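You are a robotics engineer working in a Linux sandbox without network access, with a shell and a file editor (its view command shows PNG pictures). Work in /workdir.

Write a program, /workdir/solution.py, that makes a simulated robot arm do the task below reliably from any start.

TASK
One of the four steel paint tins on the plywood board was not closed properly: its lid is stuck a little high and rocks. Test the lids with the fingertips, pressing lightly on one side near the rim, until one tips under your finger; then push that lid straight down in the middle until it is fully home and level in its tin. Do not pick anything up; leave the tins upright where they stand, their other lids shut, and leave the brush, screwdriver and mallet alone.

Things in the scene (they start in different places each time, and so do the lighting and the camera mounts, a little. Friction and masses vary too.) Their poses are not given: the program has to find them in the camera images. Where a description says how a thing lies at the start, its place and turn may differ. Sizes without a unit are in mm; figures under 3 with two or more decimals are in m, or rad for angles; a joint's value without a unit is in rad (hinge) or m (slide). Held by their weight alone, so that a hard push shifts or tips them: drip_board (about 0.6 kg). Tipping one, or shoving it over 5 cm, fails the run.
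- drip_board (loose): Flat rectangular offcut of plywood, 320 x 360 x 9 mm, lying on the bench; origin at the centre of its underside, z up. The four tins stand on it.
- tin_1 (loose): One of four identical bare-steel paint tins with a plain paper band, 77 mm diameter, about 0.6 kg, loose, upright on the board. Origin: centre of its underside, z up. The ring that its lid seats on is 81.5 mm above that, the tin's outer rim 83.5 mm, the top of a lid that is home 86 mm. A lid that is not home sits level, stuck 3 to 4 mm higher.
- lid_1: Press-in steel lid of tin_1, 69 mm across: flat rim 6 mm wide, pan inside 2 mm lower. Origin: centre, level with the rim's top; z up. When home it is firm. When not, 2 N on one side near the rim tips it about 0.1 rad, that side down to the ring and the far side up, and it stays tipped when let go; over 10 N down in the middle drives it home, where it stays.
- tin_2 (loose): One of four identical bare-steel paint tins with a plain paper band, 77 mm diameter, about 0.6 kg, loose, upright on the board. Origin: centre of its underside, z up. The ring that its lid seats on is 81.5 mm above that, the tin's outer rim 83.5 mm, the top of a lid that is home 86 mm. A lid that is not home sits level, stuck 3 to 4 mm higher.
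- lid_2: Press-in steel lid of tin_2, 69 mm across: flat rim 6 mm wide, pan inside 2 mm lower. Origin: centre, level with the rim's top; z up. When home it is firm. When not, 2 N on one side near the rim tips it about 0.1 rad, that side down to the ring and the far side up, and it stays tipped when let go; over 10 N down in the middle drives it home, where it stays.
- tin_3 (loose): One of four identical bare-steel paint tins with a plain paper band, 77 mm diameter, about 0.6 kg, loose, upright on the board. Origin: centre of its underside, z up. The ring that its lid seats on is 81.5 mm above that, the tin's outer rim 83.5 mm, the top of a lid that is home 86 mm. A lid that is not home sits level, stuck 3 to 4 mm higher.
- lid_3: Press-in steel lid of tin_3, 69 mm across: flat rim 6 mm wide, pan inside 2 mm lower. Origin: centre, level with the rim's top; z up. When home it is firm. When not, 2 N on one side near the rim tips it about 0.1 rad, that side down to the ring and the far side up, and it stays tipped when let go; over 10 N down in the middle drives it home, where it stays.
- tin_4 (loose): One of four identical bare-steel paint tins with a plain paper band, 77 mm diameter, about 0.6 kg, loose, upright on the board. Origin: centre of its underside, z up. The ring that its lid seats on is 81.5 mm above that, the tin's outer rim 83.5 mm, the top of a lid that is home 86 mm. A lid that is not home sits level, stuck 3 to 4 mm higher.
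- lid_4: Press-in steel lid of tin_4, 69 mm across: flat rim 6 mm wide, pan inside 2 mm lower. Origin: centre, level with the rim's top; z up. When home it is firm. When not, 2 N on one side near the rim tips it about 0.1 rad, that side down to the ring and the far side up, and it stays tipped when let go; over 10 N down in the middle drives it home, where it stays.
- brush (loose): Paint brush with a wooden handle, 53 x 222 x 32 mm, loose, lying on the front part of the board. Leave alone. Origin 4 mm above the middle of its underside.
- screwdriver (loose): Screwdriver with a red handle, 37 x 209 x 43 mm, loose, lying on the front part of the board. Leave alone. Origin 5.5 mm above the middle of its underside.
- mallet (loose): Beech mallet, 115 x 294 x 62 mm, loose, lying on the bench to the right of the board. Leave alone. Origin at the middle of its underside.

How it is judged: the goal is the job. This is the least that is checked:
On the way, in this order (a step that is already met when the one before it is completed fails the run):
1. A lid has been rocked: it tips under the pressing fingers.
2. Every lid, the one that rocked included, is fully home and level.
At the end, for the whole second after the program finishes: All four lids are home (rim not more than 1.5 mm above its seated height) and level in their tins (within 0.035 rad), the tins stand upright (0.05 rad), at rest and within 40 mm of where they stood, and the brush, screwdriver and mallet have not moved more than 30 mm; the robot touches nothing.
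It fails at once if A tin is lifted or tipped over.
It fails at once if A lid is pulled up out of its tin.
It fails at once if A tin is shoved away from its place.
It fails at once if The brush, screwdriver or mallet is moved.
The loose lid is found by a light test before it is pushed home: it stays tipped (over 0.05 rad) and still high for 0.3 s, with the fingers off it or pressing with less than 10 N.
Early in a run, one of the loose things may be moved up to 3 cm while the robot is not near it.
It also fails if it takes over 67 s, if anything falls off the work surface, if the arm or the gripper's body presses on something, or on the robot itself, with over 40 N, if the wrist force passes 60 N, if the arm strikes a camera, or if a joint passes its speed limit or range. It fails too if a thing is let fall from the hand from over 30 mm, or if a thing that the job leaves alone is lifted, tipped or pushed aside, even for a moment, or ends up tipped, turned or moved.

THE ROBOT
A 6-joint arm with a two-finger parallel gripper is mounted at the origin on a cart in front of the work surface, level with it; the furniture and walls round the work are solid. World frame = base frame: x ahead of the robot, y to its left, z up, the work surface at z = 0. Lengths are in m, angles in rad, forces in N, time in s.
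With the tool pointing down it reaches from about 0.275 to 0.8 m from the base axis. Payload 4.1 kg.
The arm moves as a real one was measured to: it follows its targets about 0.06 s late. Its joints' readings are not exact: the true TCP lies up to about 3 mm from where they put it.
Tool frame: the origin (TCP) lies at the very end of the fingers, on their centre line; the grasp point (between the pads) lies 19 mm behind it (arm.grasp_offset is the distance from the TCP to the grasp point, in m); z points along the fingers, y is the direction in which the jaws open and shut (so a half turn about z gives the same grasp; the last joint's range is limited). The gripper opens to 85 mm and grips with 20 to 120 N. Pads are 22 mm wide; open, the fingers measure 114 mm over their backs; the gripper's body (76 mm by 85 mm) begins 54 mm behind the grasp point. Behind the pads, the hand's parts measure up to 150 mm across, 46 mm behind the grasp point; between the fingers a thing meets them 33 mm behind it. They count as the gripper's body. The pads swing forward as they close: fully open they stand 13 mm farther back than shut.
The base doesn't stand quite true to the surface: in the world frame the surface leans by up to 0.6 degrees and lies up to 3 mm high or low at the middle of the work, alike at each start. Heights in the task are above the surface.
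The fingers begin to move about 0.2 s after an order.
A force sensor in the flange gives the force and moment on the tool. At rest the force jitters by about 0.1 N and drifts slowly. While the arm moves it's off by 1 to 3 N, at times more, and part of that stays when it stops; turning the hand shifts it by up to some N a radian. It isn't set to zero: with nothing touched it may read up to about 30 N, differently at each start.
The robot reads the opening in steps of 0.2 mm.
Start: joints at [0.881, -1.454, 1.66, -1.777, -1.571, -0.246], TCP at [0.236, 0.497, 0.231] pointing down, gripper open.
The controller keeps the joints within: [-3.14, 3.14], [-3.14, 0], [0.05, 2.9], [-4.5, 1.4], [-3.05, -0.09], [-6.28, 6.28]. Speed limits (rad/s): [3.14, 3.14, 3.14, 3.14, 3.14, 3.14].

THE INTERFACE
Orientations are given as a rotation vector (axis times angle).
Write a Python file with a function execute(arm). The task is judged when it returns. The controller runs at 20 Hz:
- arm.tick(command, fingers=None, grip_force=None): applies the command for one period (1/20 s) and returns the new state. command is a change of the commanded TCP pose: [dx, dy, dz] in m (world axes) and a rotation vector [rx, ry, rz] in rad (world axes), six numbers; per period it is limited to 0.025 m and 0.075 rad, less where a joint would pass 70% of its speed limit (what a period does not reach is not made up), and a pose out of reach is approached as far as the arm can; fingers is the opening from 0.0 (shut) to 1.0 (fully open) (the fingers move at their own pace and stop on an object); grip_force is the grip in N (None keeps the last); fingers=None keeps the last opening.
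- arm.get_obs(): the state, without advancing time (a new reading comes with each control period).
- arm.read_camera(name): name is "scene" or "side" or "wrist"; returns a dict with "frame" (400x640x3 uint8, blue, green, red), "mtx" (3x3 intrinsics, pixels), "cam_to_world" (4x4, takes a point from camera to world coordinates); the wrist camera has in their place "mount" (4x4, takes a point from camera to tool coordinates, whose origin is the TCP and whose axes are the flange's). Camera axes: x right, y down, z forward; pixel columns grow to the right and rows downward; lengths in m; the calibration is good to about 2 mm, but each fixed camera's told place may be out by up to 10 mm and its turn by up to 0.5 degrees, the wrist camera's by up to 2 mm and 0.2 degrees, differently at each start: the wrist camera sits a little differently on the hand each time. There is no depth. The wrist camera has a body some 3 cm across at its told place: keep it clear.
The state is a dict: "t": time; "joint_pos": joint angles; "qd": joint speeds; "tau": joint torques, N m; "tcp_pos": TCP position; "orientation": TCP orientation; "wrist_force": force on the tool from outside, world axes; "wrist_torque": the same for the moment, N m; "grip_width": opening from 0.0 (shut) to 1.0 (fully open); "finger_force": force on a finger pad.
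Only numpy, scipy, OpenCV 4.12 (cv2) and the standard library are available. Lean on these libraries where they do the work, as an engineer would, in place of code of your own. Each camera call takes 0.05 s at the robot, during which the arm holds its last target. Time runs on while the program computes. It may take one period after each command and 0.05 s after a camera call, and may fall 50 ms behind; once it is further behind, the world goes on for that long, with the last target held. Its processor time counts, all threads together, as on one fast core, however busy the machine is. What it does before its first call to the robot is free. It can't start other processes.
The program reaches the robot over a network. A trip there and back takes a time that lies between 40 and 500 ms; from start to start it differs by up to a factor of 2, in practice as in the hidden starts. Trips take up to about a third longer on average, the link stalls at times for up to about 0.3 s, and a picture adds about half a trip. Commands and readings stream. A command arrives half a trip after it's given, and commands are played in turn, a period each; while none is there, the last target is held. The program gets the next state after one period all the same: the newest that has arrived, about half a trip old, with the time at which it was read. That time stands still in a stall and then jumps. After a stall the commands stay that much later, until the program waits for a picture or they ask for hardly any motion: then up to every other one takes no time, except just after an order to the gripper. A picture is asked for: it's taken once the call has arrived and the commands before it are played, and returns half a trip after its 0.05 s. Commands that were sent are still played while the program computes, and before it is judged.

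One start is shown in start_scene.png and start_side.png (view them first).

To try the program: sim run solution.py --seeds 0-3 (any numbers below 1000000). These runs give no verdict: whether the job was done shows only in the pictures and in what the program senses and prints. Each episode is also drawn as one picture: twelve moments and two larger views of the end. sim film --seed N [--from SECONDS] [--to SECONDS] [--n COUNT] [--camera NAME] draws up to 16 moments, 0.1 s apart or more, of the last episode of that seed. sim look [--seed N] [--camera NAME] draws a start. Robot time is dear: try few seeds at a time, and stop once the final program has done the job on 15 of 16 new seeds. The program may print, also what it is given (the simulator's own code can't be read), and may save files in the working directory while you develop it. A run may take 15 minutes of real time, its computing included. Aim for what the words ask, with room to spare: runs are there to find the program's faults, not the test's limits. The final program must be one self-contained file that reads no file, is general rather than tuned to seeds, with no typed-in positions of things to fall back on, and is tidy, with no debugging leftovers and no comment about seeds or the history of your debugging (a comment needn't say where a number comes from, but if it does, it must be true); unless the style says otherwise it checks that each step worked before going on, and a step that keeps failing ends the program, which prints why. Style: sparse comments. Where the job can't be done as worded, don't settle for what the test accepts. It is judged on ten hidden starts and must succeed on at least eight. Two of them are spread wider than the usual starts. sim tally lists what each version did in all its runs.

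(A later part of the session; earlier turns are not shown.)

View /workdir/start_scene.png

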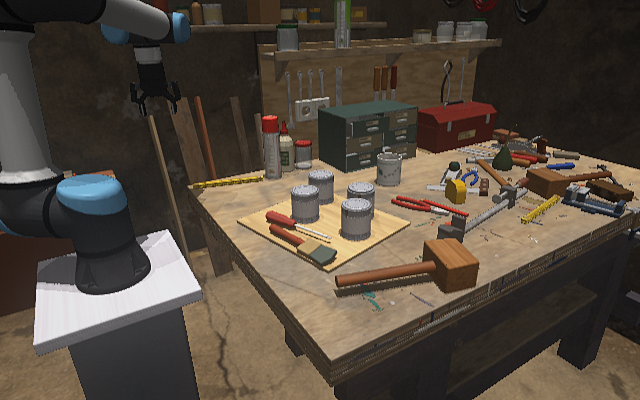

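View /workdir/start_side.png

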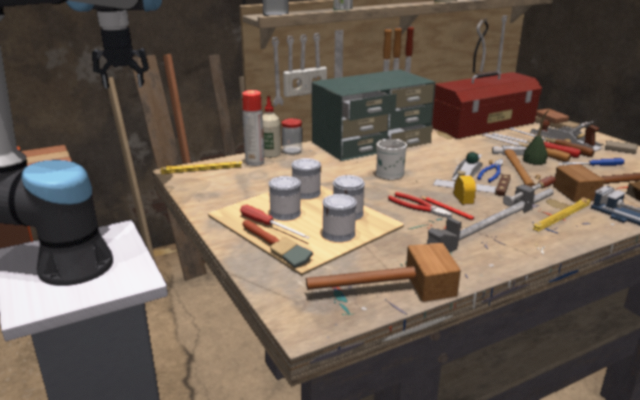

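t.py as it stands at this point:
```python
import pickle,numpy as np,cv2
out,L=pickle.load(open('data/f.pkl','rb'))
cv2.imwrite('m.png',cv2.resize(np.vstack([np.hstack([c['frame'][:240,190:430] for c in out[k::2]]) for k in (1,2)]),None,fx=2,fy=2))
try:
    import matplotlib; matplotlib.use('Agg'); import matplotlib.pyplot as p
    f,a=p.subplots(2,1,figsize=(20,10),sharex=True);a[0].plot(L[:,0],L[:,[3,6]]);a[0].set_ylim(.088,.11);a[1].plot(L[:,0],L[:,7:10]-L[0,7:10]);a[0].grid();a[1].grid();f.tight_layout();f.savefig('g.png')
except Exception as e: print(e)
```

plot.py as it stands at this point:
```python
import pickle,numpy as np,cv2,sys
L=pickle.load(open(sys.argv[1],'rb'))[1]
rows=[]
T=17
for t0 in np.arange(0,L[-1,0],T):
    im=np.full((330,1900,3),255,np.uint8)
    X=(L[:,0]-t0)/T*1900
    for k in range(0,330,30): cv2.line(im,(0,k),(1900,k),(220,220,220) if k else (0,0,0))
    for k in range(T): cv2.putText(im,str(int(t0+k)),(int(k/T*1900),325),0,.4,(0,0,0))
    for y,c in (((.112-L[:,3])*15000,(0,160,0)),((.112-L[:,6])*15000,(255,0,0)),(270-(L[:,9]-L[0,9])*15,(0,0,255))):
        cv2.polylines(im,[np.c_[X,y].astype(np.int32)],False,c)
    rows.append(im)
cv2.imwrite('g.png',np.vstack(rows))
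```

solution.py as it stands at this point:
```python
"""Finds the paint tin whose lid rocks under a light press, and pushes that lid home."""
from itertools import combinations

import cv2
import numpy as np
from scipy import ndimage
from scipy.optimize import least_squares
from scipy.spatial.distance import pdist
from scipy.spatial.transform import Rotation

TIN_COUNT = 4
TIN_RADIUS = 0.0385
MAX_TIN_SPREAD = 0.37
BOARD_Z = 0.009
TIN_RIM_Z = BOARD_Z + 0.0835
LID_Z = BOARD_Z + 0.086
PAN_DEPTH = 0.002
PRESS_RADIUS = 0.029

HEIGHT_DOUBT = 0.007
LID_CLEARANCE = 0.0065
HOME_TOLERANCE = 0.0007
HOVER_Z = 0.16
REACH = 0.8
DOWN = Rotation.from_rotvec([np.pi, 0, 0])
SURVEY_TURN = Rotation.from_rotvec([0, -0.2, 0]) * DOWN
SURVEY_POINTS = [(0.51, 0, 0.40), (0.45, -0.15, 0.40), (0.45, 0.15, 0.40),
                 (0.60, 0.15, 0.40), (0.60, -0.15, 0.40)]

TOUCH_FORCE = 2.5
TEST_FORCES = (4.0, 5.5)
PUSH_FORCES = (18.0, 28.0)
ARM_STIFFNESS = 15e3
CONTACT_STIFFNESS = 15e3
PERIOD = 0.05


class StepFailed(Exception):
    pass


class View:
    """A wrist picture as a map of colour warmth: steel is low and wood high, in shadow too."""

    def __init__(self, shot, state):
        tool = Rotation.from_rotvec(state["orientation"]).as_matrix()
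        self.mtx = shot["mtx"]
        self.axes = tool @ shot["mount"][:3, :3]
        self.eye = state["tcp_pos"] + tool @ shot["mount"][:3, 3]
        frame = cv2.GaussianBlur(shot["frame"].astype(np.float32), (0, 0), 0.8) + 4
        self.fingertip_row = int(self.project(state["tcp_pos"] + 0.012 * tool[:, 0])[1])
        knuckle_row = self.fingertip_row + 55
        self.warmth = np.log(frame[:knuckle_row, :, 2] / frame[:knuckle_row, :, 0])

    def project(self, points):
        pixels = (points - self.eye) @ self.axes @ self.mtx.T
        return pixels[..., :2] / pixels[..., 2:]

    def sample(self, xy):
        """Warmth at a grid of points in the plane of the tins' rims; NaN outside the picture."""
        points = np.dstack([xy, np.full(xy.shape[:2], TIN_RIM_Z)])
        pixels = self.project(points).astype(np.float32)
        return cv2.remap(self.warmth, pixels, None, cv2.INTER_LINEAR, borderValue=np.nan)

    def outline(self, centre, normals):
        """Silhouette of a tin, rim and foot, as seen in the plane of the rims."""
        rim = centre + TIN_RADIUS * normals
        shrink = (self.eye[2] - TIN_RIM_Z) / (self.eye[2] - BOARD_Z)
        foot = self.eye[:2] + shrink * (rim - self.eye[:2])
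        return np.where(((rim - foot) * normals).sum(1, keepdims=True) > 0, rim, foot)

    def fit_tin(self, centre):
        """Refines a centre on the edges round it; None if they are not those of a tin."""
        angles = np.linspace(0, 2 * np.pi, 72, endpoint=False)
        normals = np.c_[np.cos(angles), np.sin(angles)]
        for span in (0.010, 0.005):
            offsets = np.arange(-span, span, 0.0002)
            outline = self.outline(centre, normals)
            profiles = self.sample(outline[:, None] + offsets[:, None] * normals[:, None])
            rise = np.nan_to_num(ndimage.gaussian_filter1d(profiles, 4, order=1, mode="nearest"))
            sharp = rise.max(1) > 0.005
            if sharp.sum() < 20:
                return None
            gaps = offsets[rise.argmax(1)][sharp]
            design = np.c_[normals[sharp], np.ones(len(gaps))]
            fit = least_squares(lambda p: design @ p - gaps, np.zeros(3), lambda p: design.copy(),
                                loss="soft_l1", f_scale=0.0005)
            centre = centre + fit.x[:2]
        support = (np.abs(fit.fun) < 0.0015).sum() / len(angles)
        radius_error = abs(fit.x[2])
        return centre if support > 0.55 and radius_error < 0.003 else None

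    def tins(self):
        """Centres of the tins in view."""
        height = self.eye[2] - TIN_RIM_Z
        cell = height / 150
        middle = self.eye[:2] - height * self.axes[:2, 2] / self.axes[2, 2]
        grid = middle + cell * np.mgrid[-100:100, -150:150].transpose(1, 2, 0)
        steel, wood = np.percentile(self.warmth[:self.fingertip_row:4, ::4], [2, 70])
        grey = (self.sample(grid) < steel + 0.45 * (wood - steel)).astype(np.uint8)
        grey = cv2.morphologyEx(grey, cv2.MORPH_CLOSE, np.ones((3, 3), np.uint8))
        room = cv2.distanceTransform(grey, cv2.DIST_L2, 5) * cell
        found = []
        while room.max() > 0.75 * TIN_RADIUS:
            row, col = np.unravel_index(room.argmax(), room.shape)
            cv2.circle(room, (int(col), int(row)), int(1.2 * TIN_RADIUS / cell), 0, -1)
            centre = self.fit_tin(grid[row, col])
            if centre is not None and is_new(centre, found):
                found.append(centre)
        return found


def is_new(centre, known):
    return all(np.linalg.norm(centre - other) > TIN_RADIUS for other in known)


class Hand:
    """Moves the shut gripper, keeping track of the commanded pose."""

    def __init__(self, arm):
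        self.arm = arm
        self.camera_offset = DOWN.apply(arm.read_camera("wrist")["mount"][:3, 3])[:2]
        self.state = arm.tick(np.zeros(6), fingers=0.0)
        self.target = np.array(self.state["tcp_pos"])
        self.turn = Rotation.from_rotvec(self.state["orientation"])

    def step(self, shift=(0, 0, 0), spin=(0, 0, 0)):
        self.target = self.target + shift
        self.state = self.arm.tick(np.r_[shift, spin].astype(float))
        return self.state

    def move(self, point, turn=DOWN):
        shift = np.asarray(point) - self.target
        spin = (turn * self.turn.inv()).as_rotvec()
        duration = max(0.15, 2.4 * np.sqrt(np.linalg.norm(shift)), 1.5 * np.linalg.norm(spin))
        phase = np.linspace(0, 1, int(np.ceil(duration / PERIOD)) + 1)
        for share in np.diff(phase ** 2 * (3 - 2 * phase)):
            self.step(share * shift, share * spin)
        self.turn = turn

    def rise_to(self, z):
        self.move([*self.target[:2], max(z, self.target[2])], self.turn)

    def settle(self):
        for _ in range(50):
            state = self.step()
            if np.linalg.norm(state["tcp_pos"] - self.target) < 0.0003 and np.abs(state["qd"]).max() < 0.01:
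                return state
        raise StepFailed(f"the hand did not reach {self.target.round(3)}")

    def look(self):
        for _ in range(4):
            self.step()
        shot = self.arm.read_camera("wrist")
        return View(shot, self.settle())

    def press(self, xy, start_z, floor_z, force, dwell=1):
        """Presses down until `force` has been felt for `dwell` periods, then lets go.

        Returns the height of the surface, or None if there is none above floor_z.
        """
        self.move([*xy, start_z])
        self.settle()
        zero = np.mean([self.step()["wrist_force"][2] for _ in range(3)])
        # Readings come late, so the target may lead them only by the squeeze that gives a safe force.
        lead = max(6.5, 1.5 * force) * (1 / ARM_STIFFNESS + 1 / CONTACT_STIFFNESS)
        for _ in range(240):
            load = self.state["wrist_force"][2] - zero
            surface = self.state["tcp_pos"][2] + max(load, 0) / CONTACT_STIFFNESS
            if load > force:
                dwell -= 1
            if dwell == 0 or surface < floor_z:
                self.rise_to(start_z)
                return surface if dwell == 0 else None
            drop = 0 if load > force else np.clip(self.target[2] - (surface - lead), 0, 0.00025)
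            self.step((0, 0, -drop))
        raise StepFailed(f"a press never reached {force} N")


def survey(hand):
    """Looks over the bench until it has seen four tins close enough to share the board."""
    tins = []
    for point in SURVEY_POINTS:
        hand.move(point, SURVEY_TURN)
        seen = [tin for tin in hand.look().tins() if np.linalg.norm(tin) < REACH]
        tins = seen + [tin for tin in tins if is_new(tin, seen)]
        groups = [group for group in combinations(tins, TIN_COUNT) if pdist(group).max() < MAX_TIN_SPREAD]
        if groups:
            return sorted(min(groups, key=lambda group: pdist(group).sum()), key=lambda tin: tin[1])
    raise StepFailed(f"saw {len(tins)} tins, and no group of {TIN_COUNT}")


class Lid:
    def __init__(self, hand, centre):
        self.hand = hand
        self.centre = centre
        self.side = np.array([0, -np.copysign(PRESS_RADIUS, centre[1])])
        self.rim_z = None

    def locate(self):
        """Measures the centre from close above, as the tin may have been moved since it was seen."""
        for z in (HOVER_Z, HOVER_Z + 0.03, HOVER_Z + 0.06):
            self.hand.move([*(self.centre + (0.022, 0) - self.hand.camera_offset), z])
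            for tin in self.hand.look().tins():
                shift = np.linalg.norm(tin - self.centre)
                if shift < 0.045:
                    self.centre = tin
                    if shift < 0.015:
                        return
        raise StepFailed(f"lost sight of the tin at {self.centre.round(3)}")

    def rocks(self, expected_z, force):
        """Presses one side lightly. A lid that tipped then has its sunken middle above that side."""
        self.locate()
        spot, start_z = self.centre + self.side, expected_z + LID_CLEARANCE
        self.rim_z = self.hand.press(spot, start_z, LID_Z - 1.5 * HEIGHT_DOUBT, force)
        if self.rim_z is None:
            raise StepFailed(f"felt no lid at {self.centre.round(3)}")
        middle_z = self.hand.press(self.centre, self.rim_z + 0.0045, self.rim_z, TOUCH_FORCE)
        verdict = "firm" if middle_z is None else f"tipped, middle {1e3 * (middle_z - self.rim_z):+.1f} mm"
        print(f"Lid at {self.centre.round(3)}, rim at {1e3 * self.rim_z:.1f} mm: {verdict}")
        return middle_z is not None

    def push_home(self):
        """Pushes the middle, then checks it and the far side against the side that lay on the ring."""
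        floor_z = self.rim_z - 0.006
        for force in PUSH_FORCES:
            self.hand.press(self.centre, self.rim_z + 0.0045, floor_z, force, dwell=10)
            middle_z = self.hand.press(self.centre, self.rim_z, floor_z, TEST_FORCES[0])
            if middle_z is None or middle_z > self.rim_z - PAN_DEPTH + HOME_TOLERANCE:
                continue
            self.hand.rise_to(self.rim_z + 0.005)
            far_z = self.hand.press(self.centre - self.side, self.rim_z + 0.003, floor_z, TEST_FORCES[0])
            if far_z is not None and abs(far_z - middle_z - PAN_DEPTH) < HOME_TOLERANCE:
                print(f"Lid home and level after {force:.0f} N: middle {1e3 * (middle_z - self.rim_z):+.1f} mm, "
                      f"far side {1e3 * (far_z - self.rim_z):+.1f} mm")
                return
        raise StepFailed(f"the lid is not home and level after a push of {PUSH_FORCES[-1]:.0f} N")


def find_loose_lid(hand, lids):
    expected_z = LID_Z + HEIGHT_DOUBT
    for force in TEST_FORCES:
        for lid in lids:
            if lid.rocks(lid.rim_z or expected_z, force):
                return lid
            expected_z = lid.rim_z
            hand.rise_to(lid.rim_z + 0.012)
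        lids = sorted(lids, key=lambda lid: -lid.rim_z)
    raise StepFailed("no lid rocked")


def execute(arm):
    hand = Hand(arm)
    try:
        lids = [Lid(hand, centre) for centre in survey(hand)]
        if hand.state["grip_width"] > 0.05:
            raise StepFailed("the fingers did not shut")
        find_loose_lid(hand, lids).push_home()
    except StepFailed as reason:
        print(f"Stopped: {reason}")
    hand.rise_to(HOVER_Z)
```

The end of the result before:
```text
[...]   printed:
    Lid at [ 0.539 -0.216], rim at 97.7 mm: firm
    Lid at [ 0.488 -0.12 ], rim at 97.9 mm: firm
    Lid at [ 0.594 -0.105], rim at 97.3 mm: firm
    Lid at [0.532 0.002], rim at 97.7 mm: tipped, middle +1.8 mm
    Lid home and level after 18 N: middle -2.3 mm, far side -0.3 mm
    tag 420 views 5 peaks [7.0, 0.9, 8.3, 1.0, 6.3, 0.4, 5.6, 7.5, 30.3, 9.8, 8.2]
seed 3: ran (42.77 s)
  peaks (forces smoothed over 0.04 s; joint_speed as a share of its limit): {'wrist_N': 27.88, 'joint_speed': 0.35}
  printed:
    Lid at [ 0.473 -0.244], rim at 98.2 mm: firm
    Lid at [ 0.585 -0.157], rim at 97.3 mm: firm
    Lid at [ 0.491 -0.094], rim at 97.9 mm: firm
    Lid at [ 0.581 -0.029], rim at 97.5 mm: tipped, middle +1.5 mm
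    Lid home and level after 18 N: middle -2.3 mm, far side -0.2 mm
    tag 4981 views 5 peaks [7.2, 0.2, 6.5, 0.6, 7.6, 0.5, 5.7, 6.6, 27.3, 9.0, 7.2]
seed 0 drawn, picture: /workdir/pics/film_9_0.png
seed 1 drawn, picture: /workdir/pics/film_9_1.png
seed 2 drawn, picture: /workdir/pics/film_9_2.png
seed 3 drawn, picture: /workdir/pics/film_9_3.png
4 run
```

```bash
cd /workdir; sed -i 's/270-(L\[:,9\]-L\[0,9\])\*15/300-(L[:,9]-L[0,9])*7.5/' plot.py; python3 plot.py data/r5582.pkl; python3 -c "
import cv2,numpy as np,pickle,glob
a=[pickle.load(open(f,'rb'))[0][0]['frame'] for f in sorted(glob.glob('data/r*.pkl'))]
cv2.imwrite('m.png',np.vstack([np.hstack(a[:2]),np.hstack(a[2:])]))"
```

View /workdir/g.png

View /workdir/pics/film_9_1.png

View /workdir/m.png

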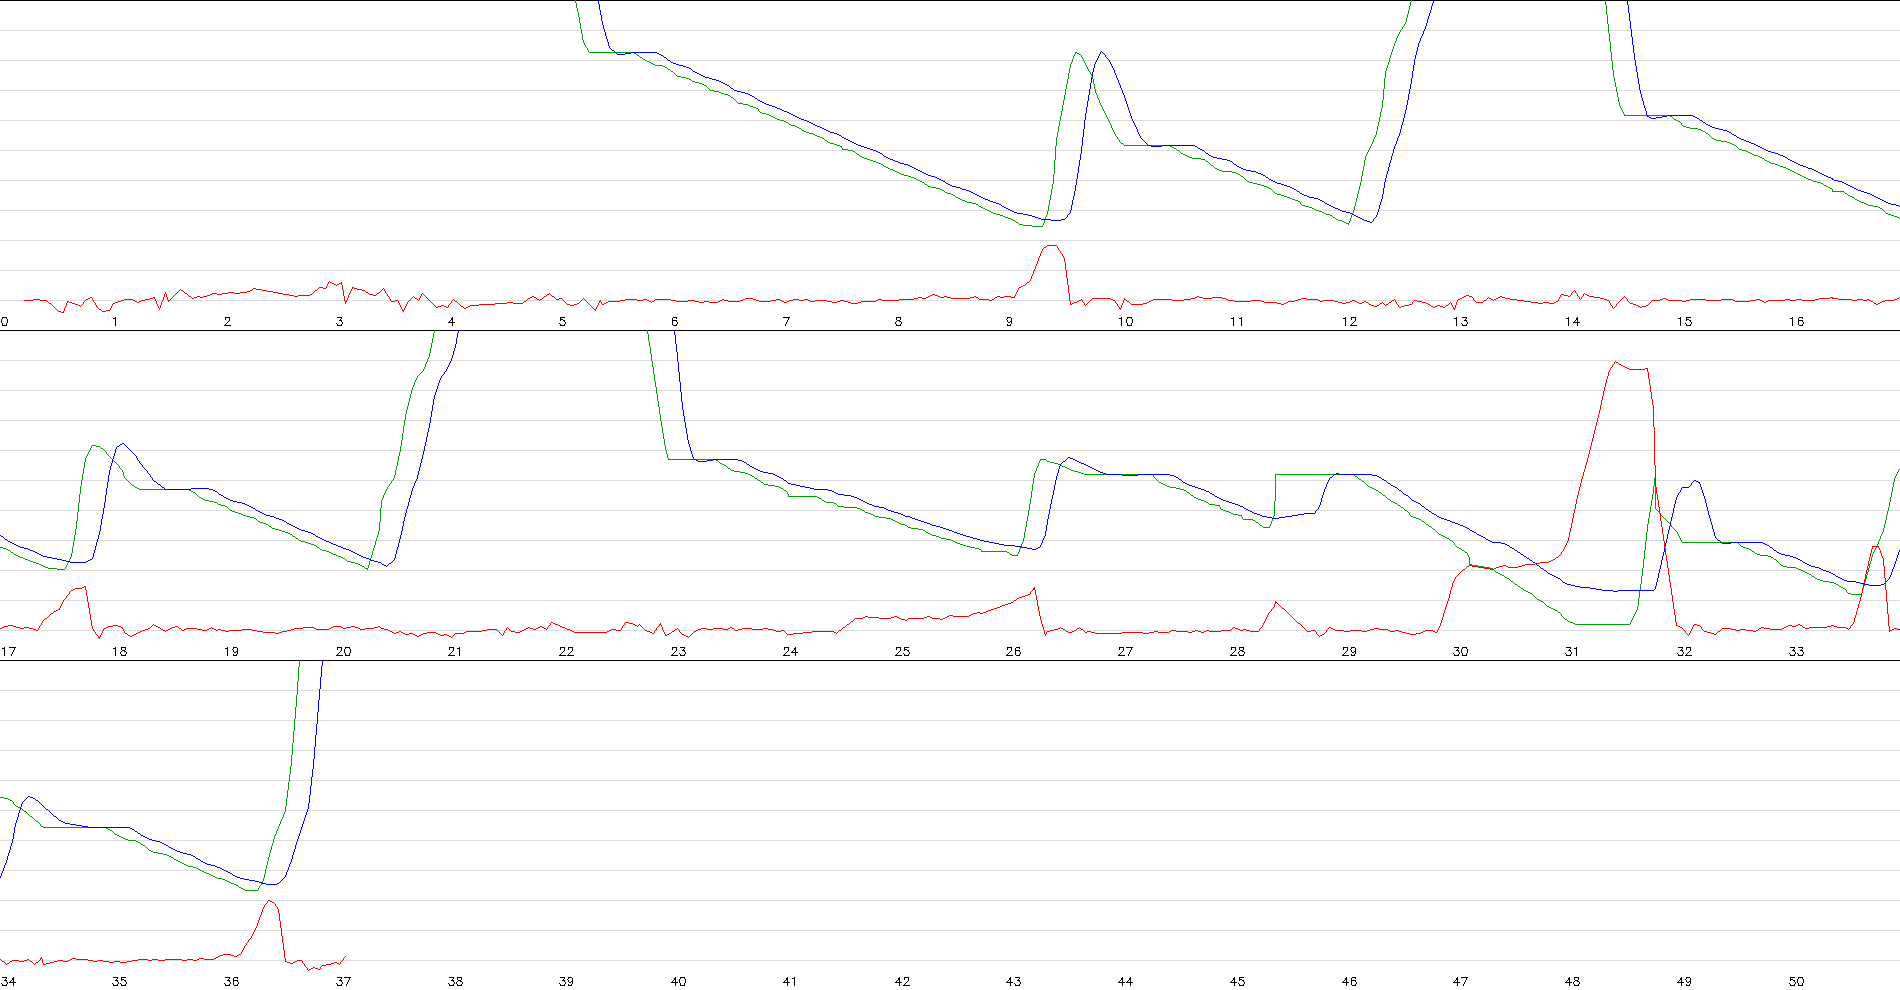

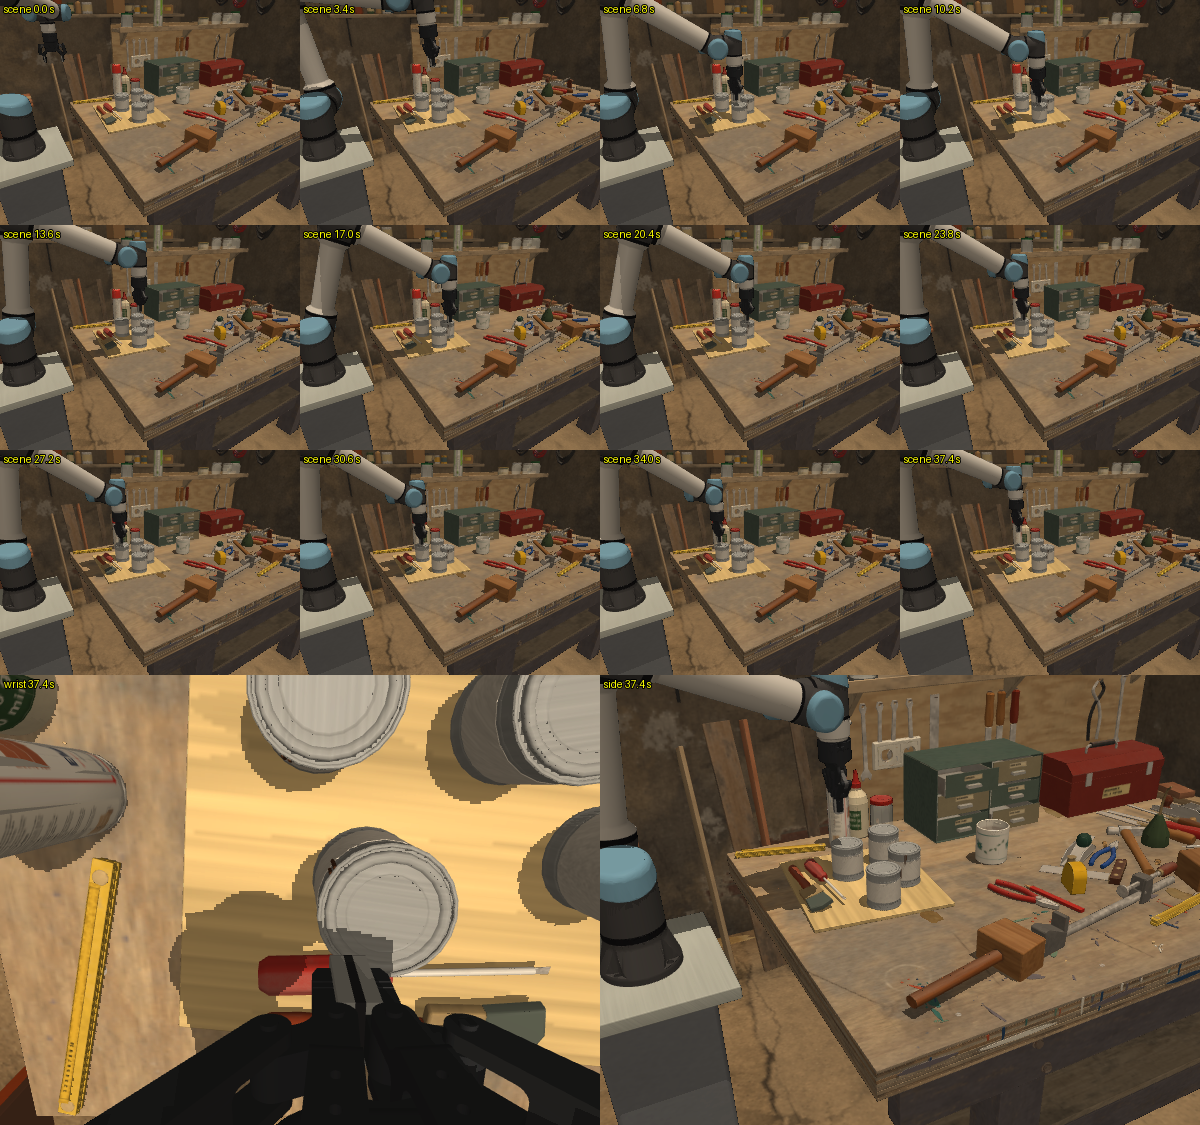

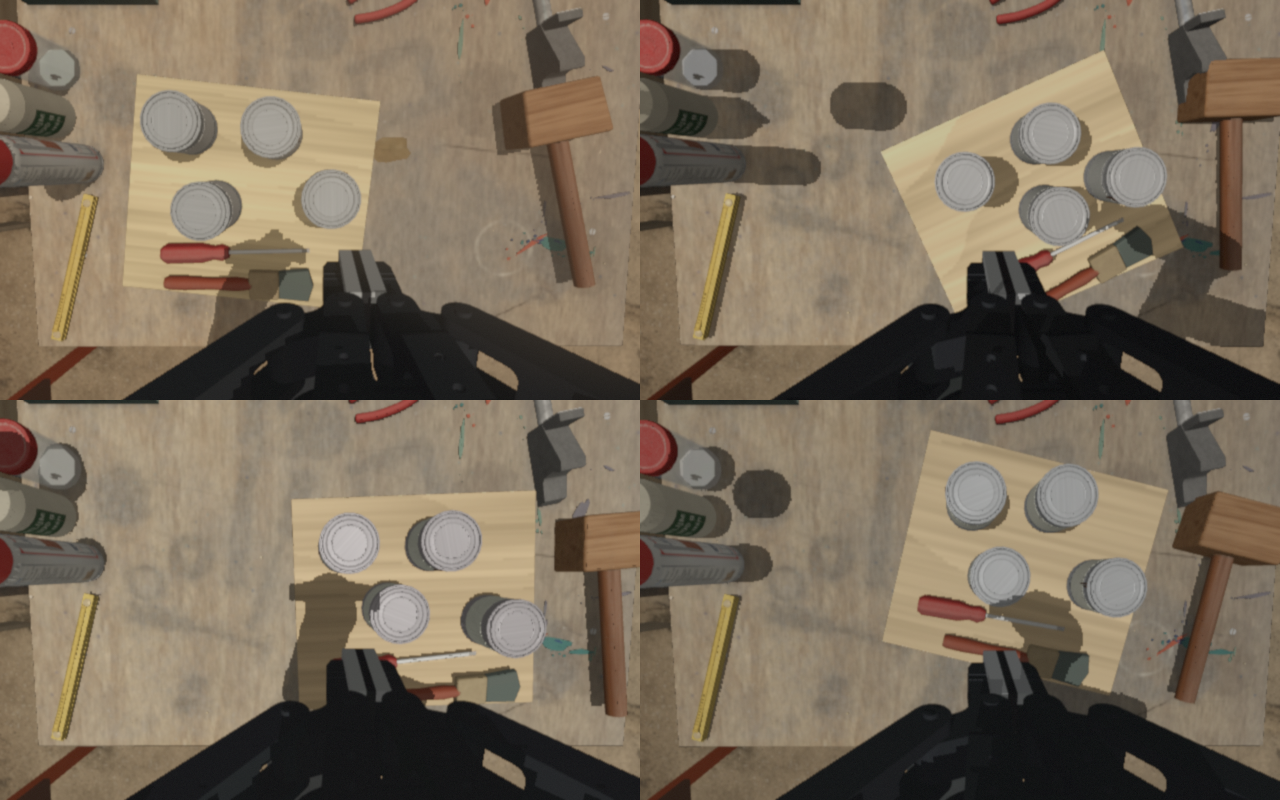

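```bash
cd /workdir; python3 - <<'E'
s=open('solution.py').read()
s=s.replace("TOUCH_FORCE = 2.5","TOUCH_FORCE = 3.2").replace("(18.0, 28.0)","(16.0, 26.0)").replace("1.5 * force)","1.2 * force)")
s=s.replace("np.clip(self.target[2] - (surface - lead), 0, 0.00025)","np.clip(self.target[2] - (surface - lead), *PRESS_STEP_RANGE)")
s=s.replace("ARM_STIFFNESS = 15e3","PRESS_STEP_RANGE = (0.00001, 0.00025)\nARM_STIFFNESS = 15e3")
open('solution.py','w').write(s)
E
cat > t.py <<'E'
from solution import *
import pickle,glob
rng=np.random.default_rng(0);bad=n=0;errs=[]
for f in sorted(glob.glob('data/r*.pkl')):
    for i,c in enumerate(pickle.load(open(f,'rb'))[0]):
        v=View(c,c['s']);ref=v.tins()
        if i: ref=[min(ref,key=lambda t:np.linalg.norm(t-v.eye[:2]))]
        for k in range(12):
            g=rng.uniform(.4,1.5)*rng.uniform(.85,1.15,3)
            fr=np.clip(c['frame']*g+rng.normal(0,3,c['frame'].shape),0,255).astype(np.uint8)
            t=View(dict(c,frame=fr),c['s']).tins();n+=1
            e=max(min([np.linalg.norm(a-b) for b in t]+[1]) for a in ref);errs.append(e)
            if e>.002 or (i==0 and len(t)!=4): bad+=1;print(f,i,g,len(t),e)
print(bad,n,np.percentile(errs,[50,95]))
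E
python3 t.py
```

```bash
cd /workdir; grep -n "PRESS_STEP\|_FORCES\? =" solution.py
```

```text
data/r4981.pkl 0 [1.57465308 1.40837011 1.3160065 ] 3 0.11244006252854487
data/r4981.pkl 1 [1.42011122 1.36472082 1.17301441] 1 0.1521936694983219
data/r4981.pkl 3 [1.25028427 1.22681853 1.48152965] 0 1
data/r4981.pkl 3 [1.64999104 1.34741541 1.32548565] 1 0.153878274961502
4 216 [3.28402725e-05 2.23294922e-04]
```

```text
30:TOUCH_FORCE = 3.2
31:TEST_FORCES = (4.0, 5.5)
32:PUSH_FORCES = (16.0, 26.0)
33:PRESS_STEP_RANGE = (0.00001, 0.00025)
176:            drop = 0 if load > force else np.clip(self.target[2] - (surface - lead), *PRESS_STEP_RANGE)
```

```bash
cd /workdir; sim run solution.py --seeds 100-107
```

```text
seed 100: ran (27.0 s)
  peaks (forces smoothed over 0.04 s; joint_speed as a share of its limit): {'wrist_N': 25.58, 'joint_speed': 0.35}
  printed:
    Lid at [ 0.642 -0.045], rim at 96.8 mm: firm
    Lid at [ 0.522 -0.029], rim at 97.8 mm: tipped, middle +1.3 mm
    Lid home and level after 16 N: middle -2.3 mm, far side -0.2 mm
seed 101: ran (45.31 s)
  peaks (forces smoothed over 0.04 s; joint_speed as a share of its limit): {'wrist_N': 24.37, 'joint_speed': 0.35}
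  printed:
    Lid at [ 0.519 -0.125], rim at 97.7 mm: firm
    Lid at [ 0.663 -0.124], rim at 96.8 mm: firm
    Lid at [ 0.631 -0.006], rim at 96.8 mm: firm
    Lid at [0.549 0.076], rim at 97.6 mm: tipped, middle +1.5 mm
    Lid home and level after 16 N: middle -2.4 mm, far side -0.3 mm
seed 102: ran (21.64 s)
  peaks (forces smoothed over 0.04 s; joint_speed as a share of its limit): {'wrist_N': 24.98, 'joint_speed': 0.35}
  printed:
    Lid at [0.559 0.018], rim at 97.6 mm: tipped, middle +1.3 mm
    Lid home and level after 16 N: middle -2.3 mm, far side -0.3 mm
seed 103: ran (20.54 s)
  peaks (forces smoothed over 0.04 s; joint_speed as a share of its limit): {'wrist_N': 21.98, 'joint_speed': 0.35}
  printed:
    Lid at [ 0.617 -0.203], rim at 97.6 mm: tipped, middle +2.1 mm
    Lid home and level after 16 N: middle -2.3 mm, far side -0.2 mm
seed 104: ran (35.18 s)
  peaks (forces smoothed over 0.04 s; joint_speed as a share of its limit): {'wrist_N': 23.98, 'joint_speed': 0.35}
  printed:
    Lid at [ 0.492 -0.043], rim at 97.7 mm: firm
    Lid at [ 0.595 -0.02 ], rim at 97.1 mm: firm
    Lid at [0.526 0.074], rim at 97.8 mm: tipped, middle +1.9 mm
    Lid home and level after 16 N: middle -2.4 mm, far side -0.4 mm
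seed 105: ran (34.57 s)
  peaks (forces smoothed over 0.04 s; joint_speed as a share of its limit): {'wrist_N': 23.09, 'joint_speed': 0.35}
  printed:
    Lid at [ 0.542 -0.069], rim at 97.4 mm: firm
    Lid at [ 0.653 -0.041], rim at 96.7 mm: firm
    Lid at [0.555 0.065], rim at 97.7 mm: tipped, middle +1.5 mm
    Lid home and level after 16 N: middle -2.5 mm, far side -0.4 mm
seed 106: ran (41.19 s)
  peaks (forces smoothed over 0.04 s; joint_speed as a share of its limit): {'wrist_N': 18.96, 'joint_speed': 0.35}
  printed:
    Lid at [ 0.544 -0.09 ], rim at 97.5 mm: firm
    Lid at [ 0.64  -0.022], rim at 96.8 mm: firm
    Lid at [0.539 0.028], rim at 97.5 mm: firm
    Lid at [0.641 0.096], rim at 97.0 mm: tipped, middle +1.6 mm
    Lid home and level after 16 N: middle -2.4 mm, far side -0.3 mm
seed 107: ran (29.2 s)
  peaks (forces smoothed over 0.04 s; joint_speed as a share of its limit): {'wrist_N': 23.96, 'joint_speed': 0.35}
  printed:
    Lid at [ 0.533 -0.075], rim at 97.6 mm: firm
    Lid at [0.599 0.007], rim at 97.4 mm: tipped, middle +1.1 mm
    Lid home and level after 16 N: middle -2.3 mm, far side -0.3 mm
seed 100 drawn, picture: /workdir/pics/film_17_100.png
seed 101 drawn, picture: /workdir/pics/film_17_101.png
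seed 102 drawn, picture: /workdir/pics/film_17_102.png
seed 103 drawn, picture: /workdir/pics/film_17_103.png
seed 104 drawn, picture: /workdir/pics/film_17_104.png
seed 105 drawn, picture: /workdir/pics/film_17_105.png
seed 106 drawn, picture: /workdir/pics/film_17_106.png
seed 107 drawn, picture: /workdir/pics/film_17_107.png
8 run
```

```bash
cd /workdir; sim run solution.py --seeds 108-115; sim tally; python3 -c "
import cv2,numpy as np,glob
a=[cv2.resize(cv2.imread(glob.glob(f'pics/film_*_{s}.png')[0])[675:],(640,240),interpolation=cv2.INTER_AREA) for s in range(100,116)]
a+=[a[0]*0]*2
cv2.imwrite('m.png',np.vstack([np.hstack(a[i:i+3]) for i in range(0,18,3)]))"
```

View /workdir/m.png

```text
seed 108: ran (26.98 s)
  peaks (forces smoothed over 0.04 s; joint_speed as a share of its limit): {'wrist_N': 19.02, 'joint_speed': 0.35}
  printed:
    Lid at [ 0.539 -0.106], rim at 97.5 mm: firm
    Lid at [ 0.642 -0.004], rim at 97.1 mm: tipped, middle +1.5 mm
    Lid home and level after 16 N: middle -2.3 mm, far side -0.3 mm
seed 109: ran (37.03 s)
  peaks (forces smoothed over 0.04 s; joint_speed as a share of its limit): {'wrist_N': 29.72, 'joint_speed': 0.35}
  printed:
    Lid at [ 0.504 -0.07 ], rim at 97.7 mm: firm
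    Lid at [ 0.616 -0.043], rim at 96.9 mm: firm
    Lid at [0.465 0.088], rim at 98.1 mm: tipped, middle +1.4 mm
    Lid home and level after 16 N: middle -2.3 mm, far side -0.3 mm
seed 110: ran (40.38 s)
  peaks (forces smoothed over 0.04 s; joint_speed as a share of its limit): {'wrist_N': 21.87, 'joint_speed': 0.35}
  printed:
    Lid at [ 0.475 -0.099], rim at 97.9 mm: firm
    Lid at [ 0.589 -0.064], rim at 97.2 mm: firm
    Lid at [0.475 0.039], rim at 97.8 mm: firm
    Lid at [0.582 0.078], rim at 97.4 mm: tipped, middle +1.1 mm
    Lid home and level after 16 N: middle -2.4 mm, far side -0.3 mm
seed 111: ran (22.29 s)
  peaks (forces smoothed over 0.04 s; joint_speed as a share of its limit): {'wrist_N': 23.23, 'joint_speed': 0.35}
  printed:
    Lid at [ 0.554 -0.206], rim at 98.1 mm: tipped, middle +2.3 mm
    Lid home and level after 16 N: middle -2.4 mm, far side -0.3 mm
seed 112: ran (36.38 s)
  peaks (forces smoothed over 0.04 s; joint_speed as a share of its limit): {'wrist_N': 25.23, 'joint_speed': 0.35}
  printed:
    Lid at [ 0.547 -0.102], rim at 97.5 mm: firm
    Lid at [0.635 0.021], rim at 96.8 mm: firm
    Lid at [0.53  0.041], rim at 97.8 mm: tipped, middle +1.4 mm
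    Lid home and level after 16 N: middle -2.3 mm, far side -0.3 mm
seed 113: ran (38.58 s)
  peaks (forces smoothed over 0.04 s; joint_speed as a share of its limit): {'wrist_N': 19.25, 'joint_speed': 0.35}
  printed:
    Lid at [ 0.535 -0.039], rim at 97.4 mm: firm
    Lid at [0.617 0.038], rim at 96.9 mm: firm
    Lid at [0.638 0.143], rim at 97.0 mm: tipped, middle +1.3 mm
    Lid home and level after 16 N: middle -2.3 mm, far side -0.2 mm
seed 114: ran (34.32 s)
  peaks (forces smoothed over 0.04 s; joint_speed as a share of its limit): {'wrist_N': 23.31, 'joint_speed': 0.35}
  printed:
    Lid at [ 0.524 -0.195], rim at 97.8 mm: firm
    Lid at [ 0.637 -0.139], rim at 97.0 mm: firm
    Lid at [ 0.559 -0.026], rim at 97.6 mm: tipped, middle +1.3 mm
    Lid home and level after 16 N: middle -2.4 mm, far side -0.2 mm
seed 115: ran (33.89 s)
  peaks (forces smoothed over 0.04 s; joint_speed as a share of its limit): {'wrist_N': 28.12, 'joint_speed': 0.35}
  printed:
    Lid at [ 0.501 -0.07 ], rim at 97.7 mm: firm
    Lid at [0.58  0.007], rim at 97.2 mm: firm
    Lid at [0.472 0.064], rim at 98.1 mm: tipped, middle +1.4 mm
    Lid home and level after 16 N: middle -2.3 mm, far side -0.2 mm
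seed 108 drawn, picture: /workdir/pics/film_25_108.png
seed 109 drawn, picture: /workdir/pics/film_25_109.png
seed 110 drawn, picture: /workdir/pics/film_25_110.png
seed 111 drawn, picture: /workdir/pics/film_25_111.png
seed 112 drawn, picture: /workdir/pics/film_25_112.png
seed 113 drawn, picture: /workdir/pics/film_25_113.png
seed 114 drawn, picture: /workdir/pics/film_25_114.png
seed 115 drawn, picture: /workdir/pics/film_25_115.png
8 run
version 1, p0.py: 1 runs, on seeds 0; peak wrist force 0 N, highest fall 0 mm, largest shift of a thing to be left alone 0 mm
version 2, p1.py: 3 runs, on seeds 0-2; peak wrist force 2 N, highest fall 0 mm, largest shift of a thing to be left alone 0 mm
version 3, p2.py: 1 runs, on seeds 0; peak wrist force 16 N, highest fall 0 mm, largest shift of a thing to be left alone 0 mm
version 4, dbg.py: 4 runs, on seeds 0-3; peak wrist force 37 N, highest fall 0 mm, largest shift of a thing to be left alone 1 mm
version 5, solution.py as it stands: 16 runs, on seeds 100-115; peak wrist force 30 N, highest fall 0 mm, largest shift of a thing to be left alone 1 mm
```

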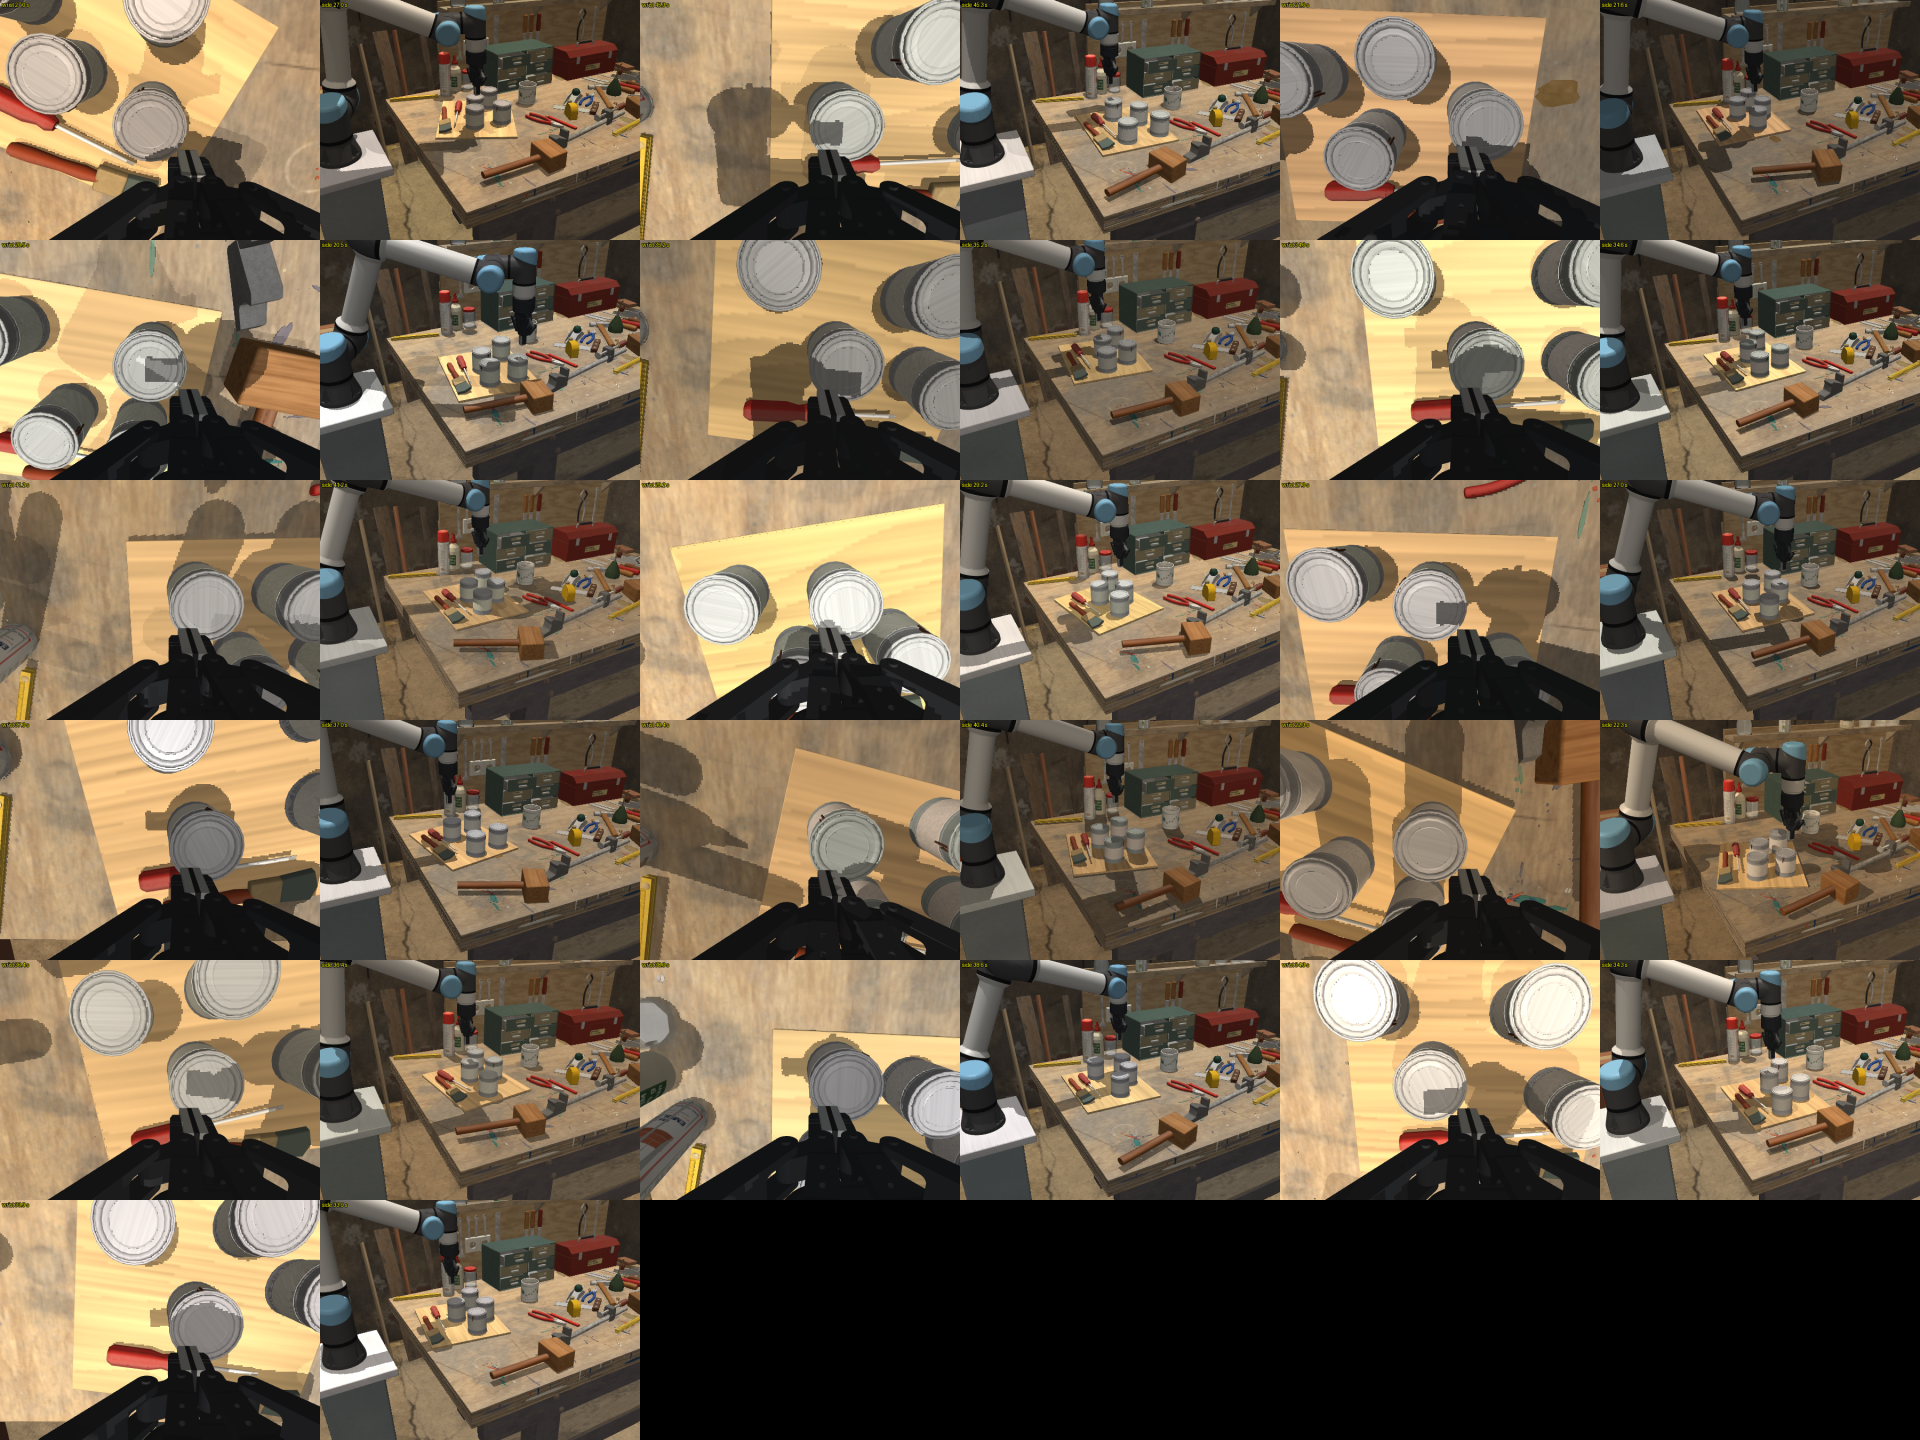

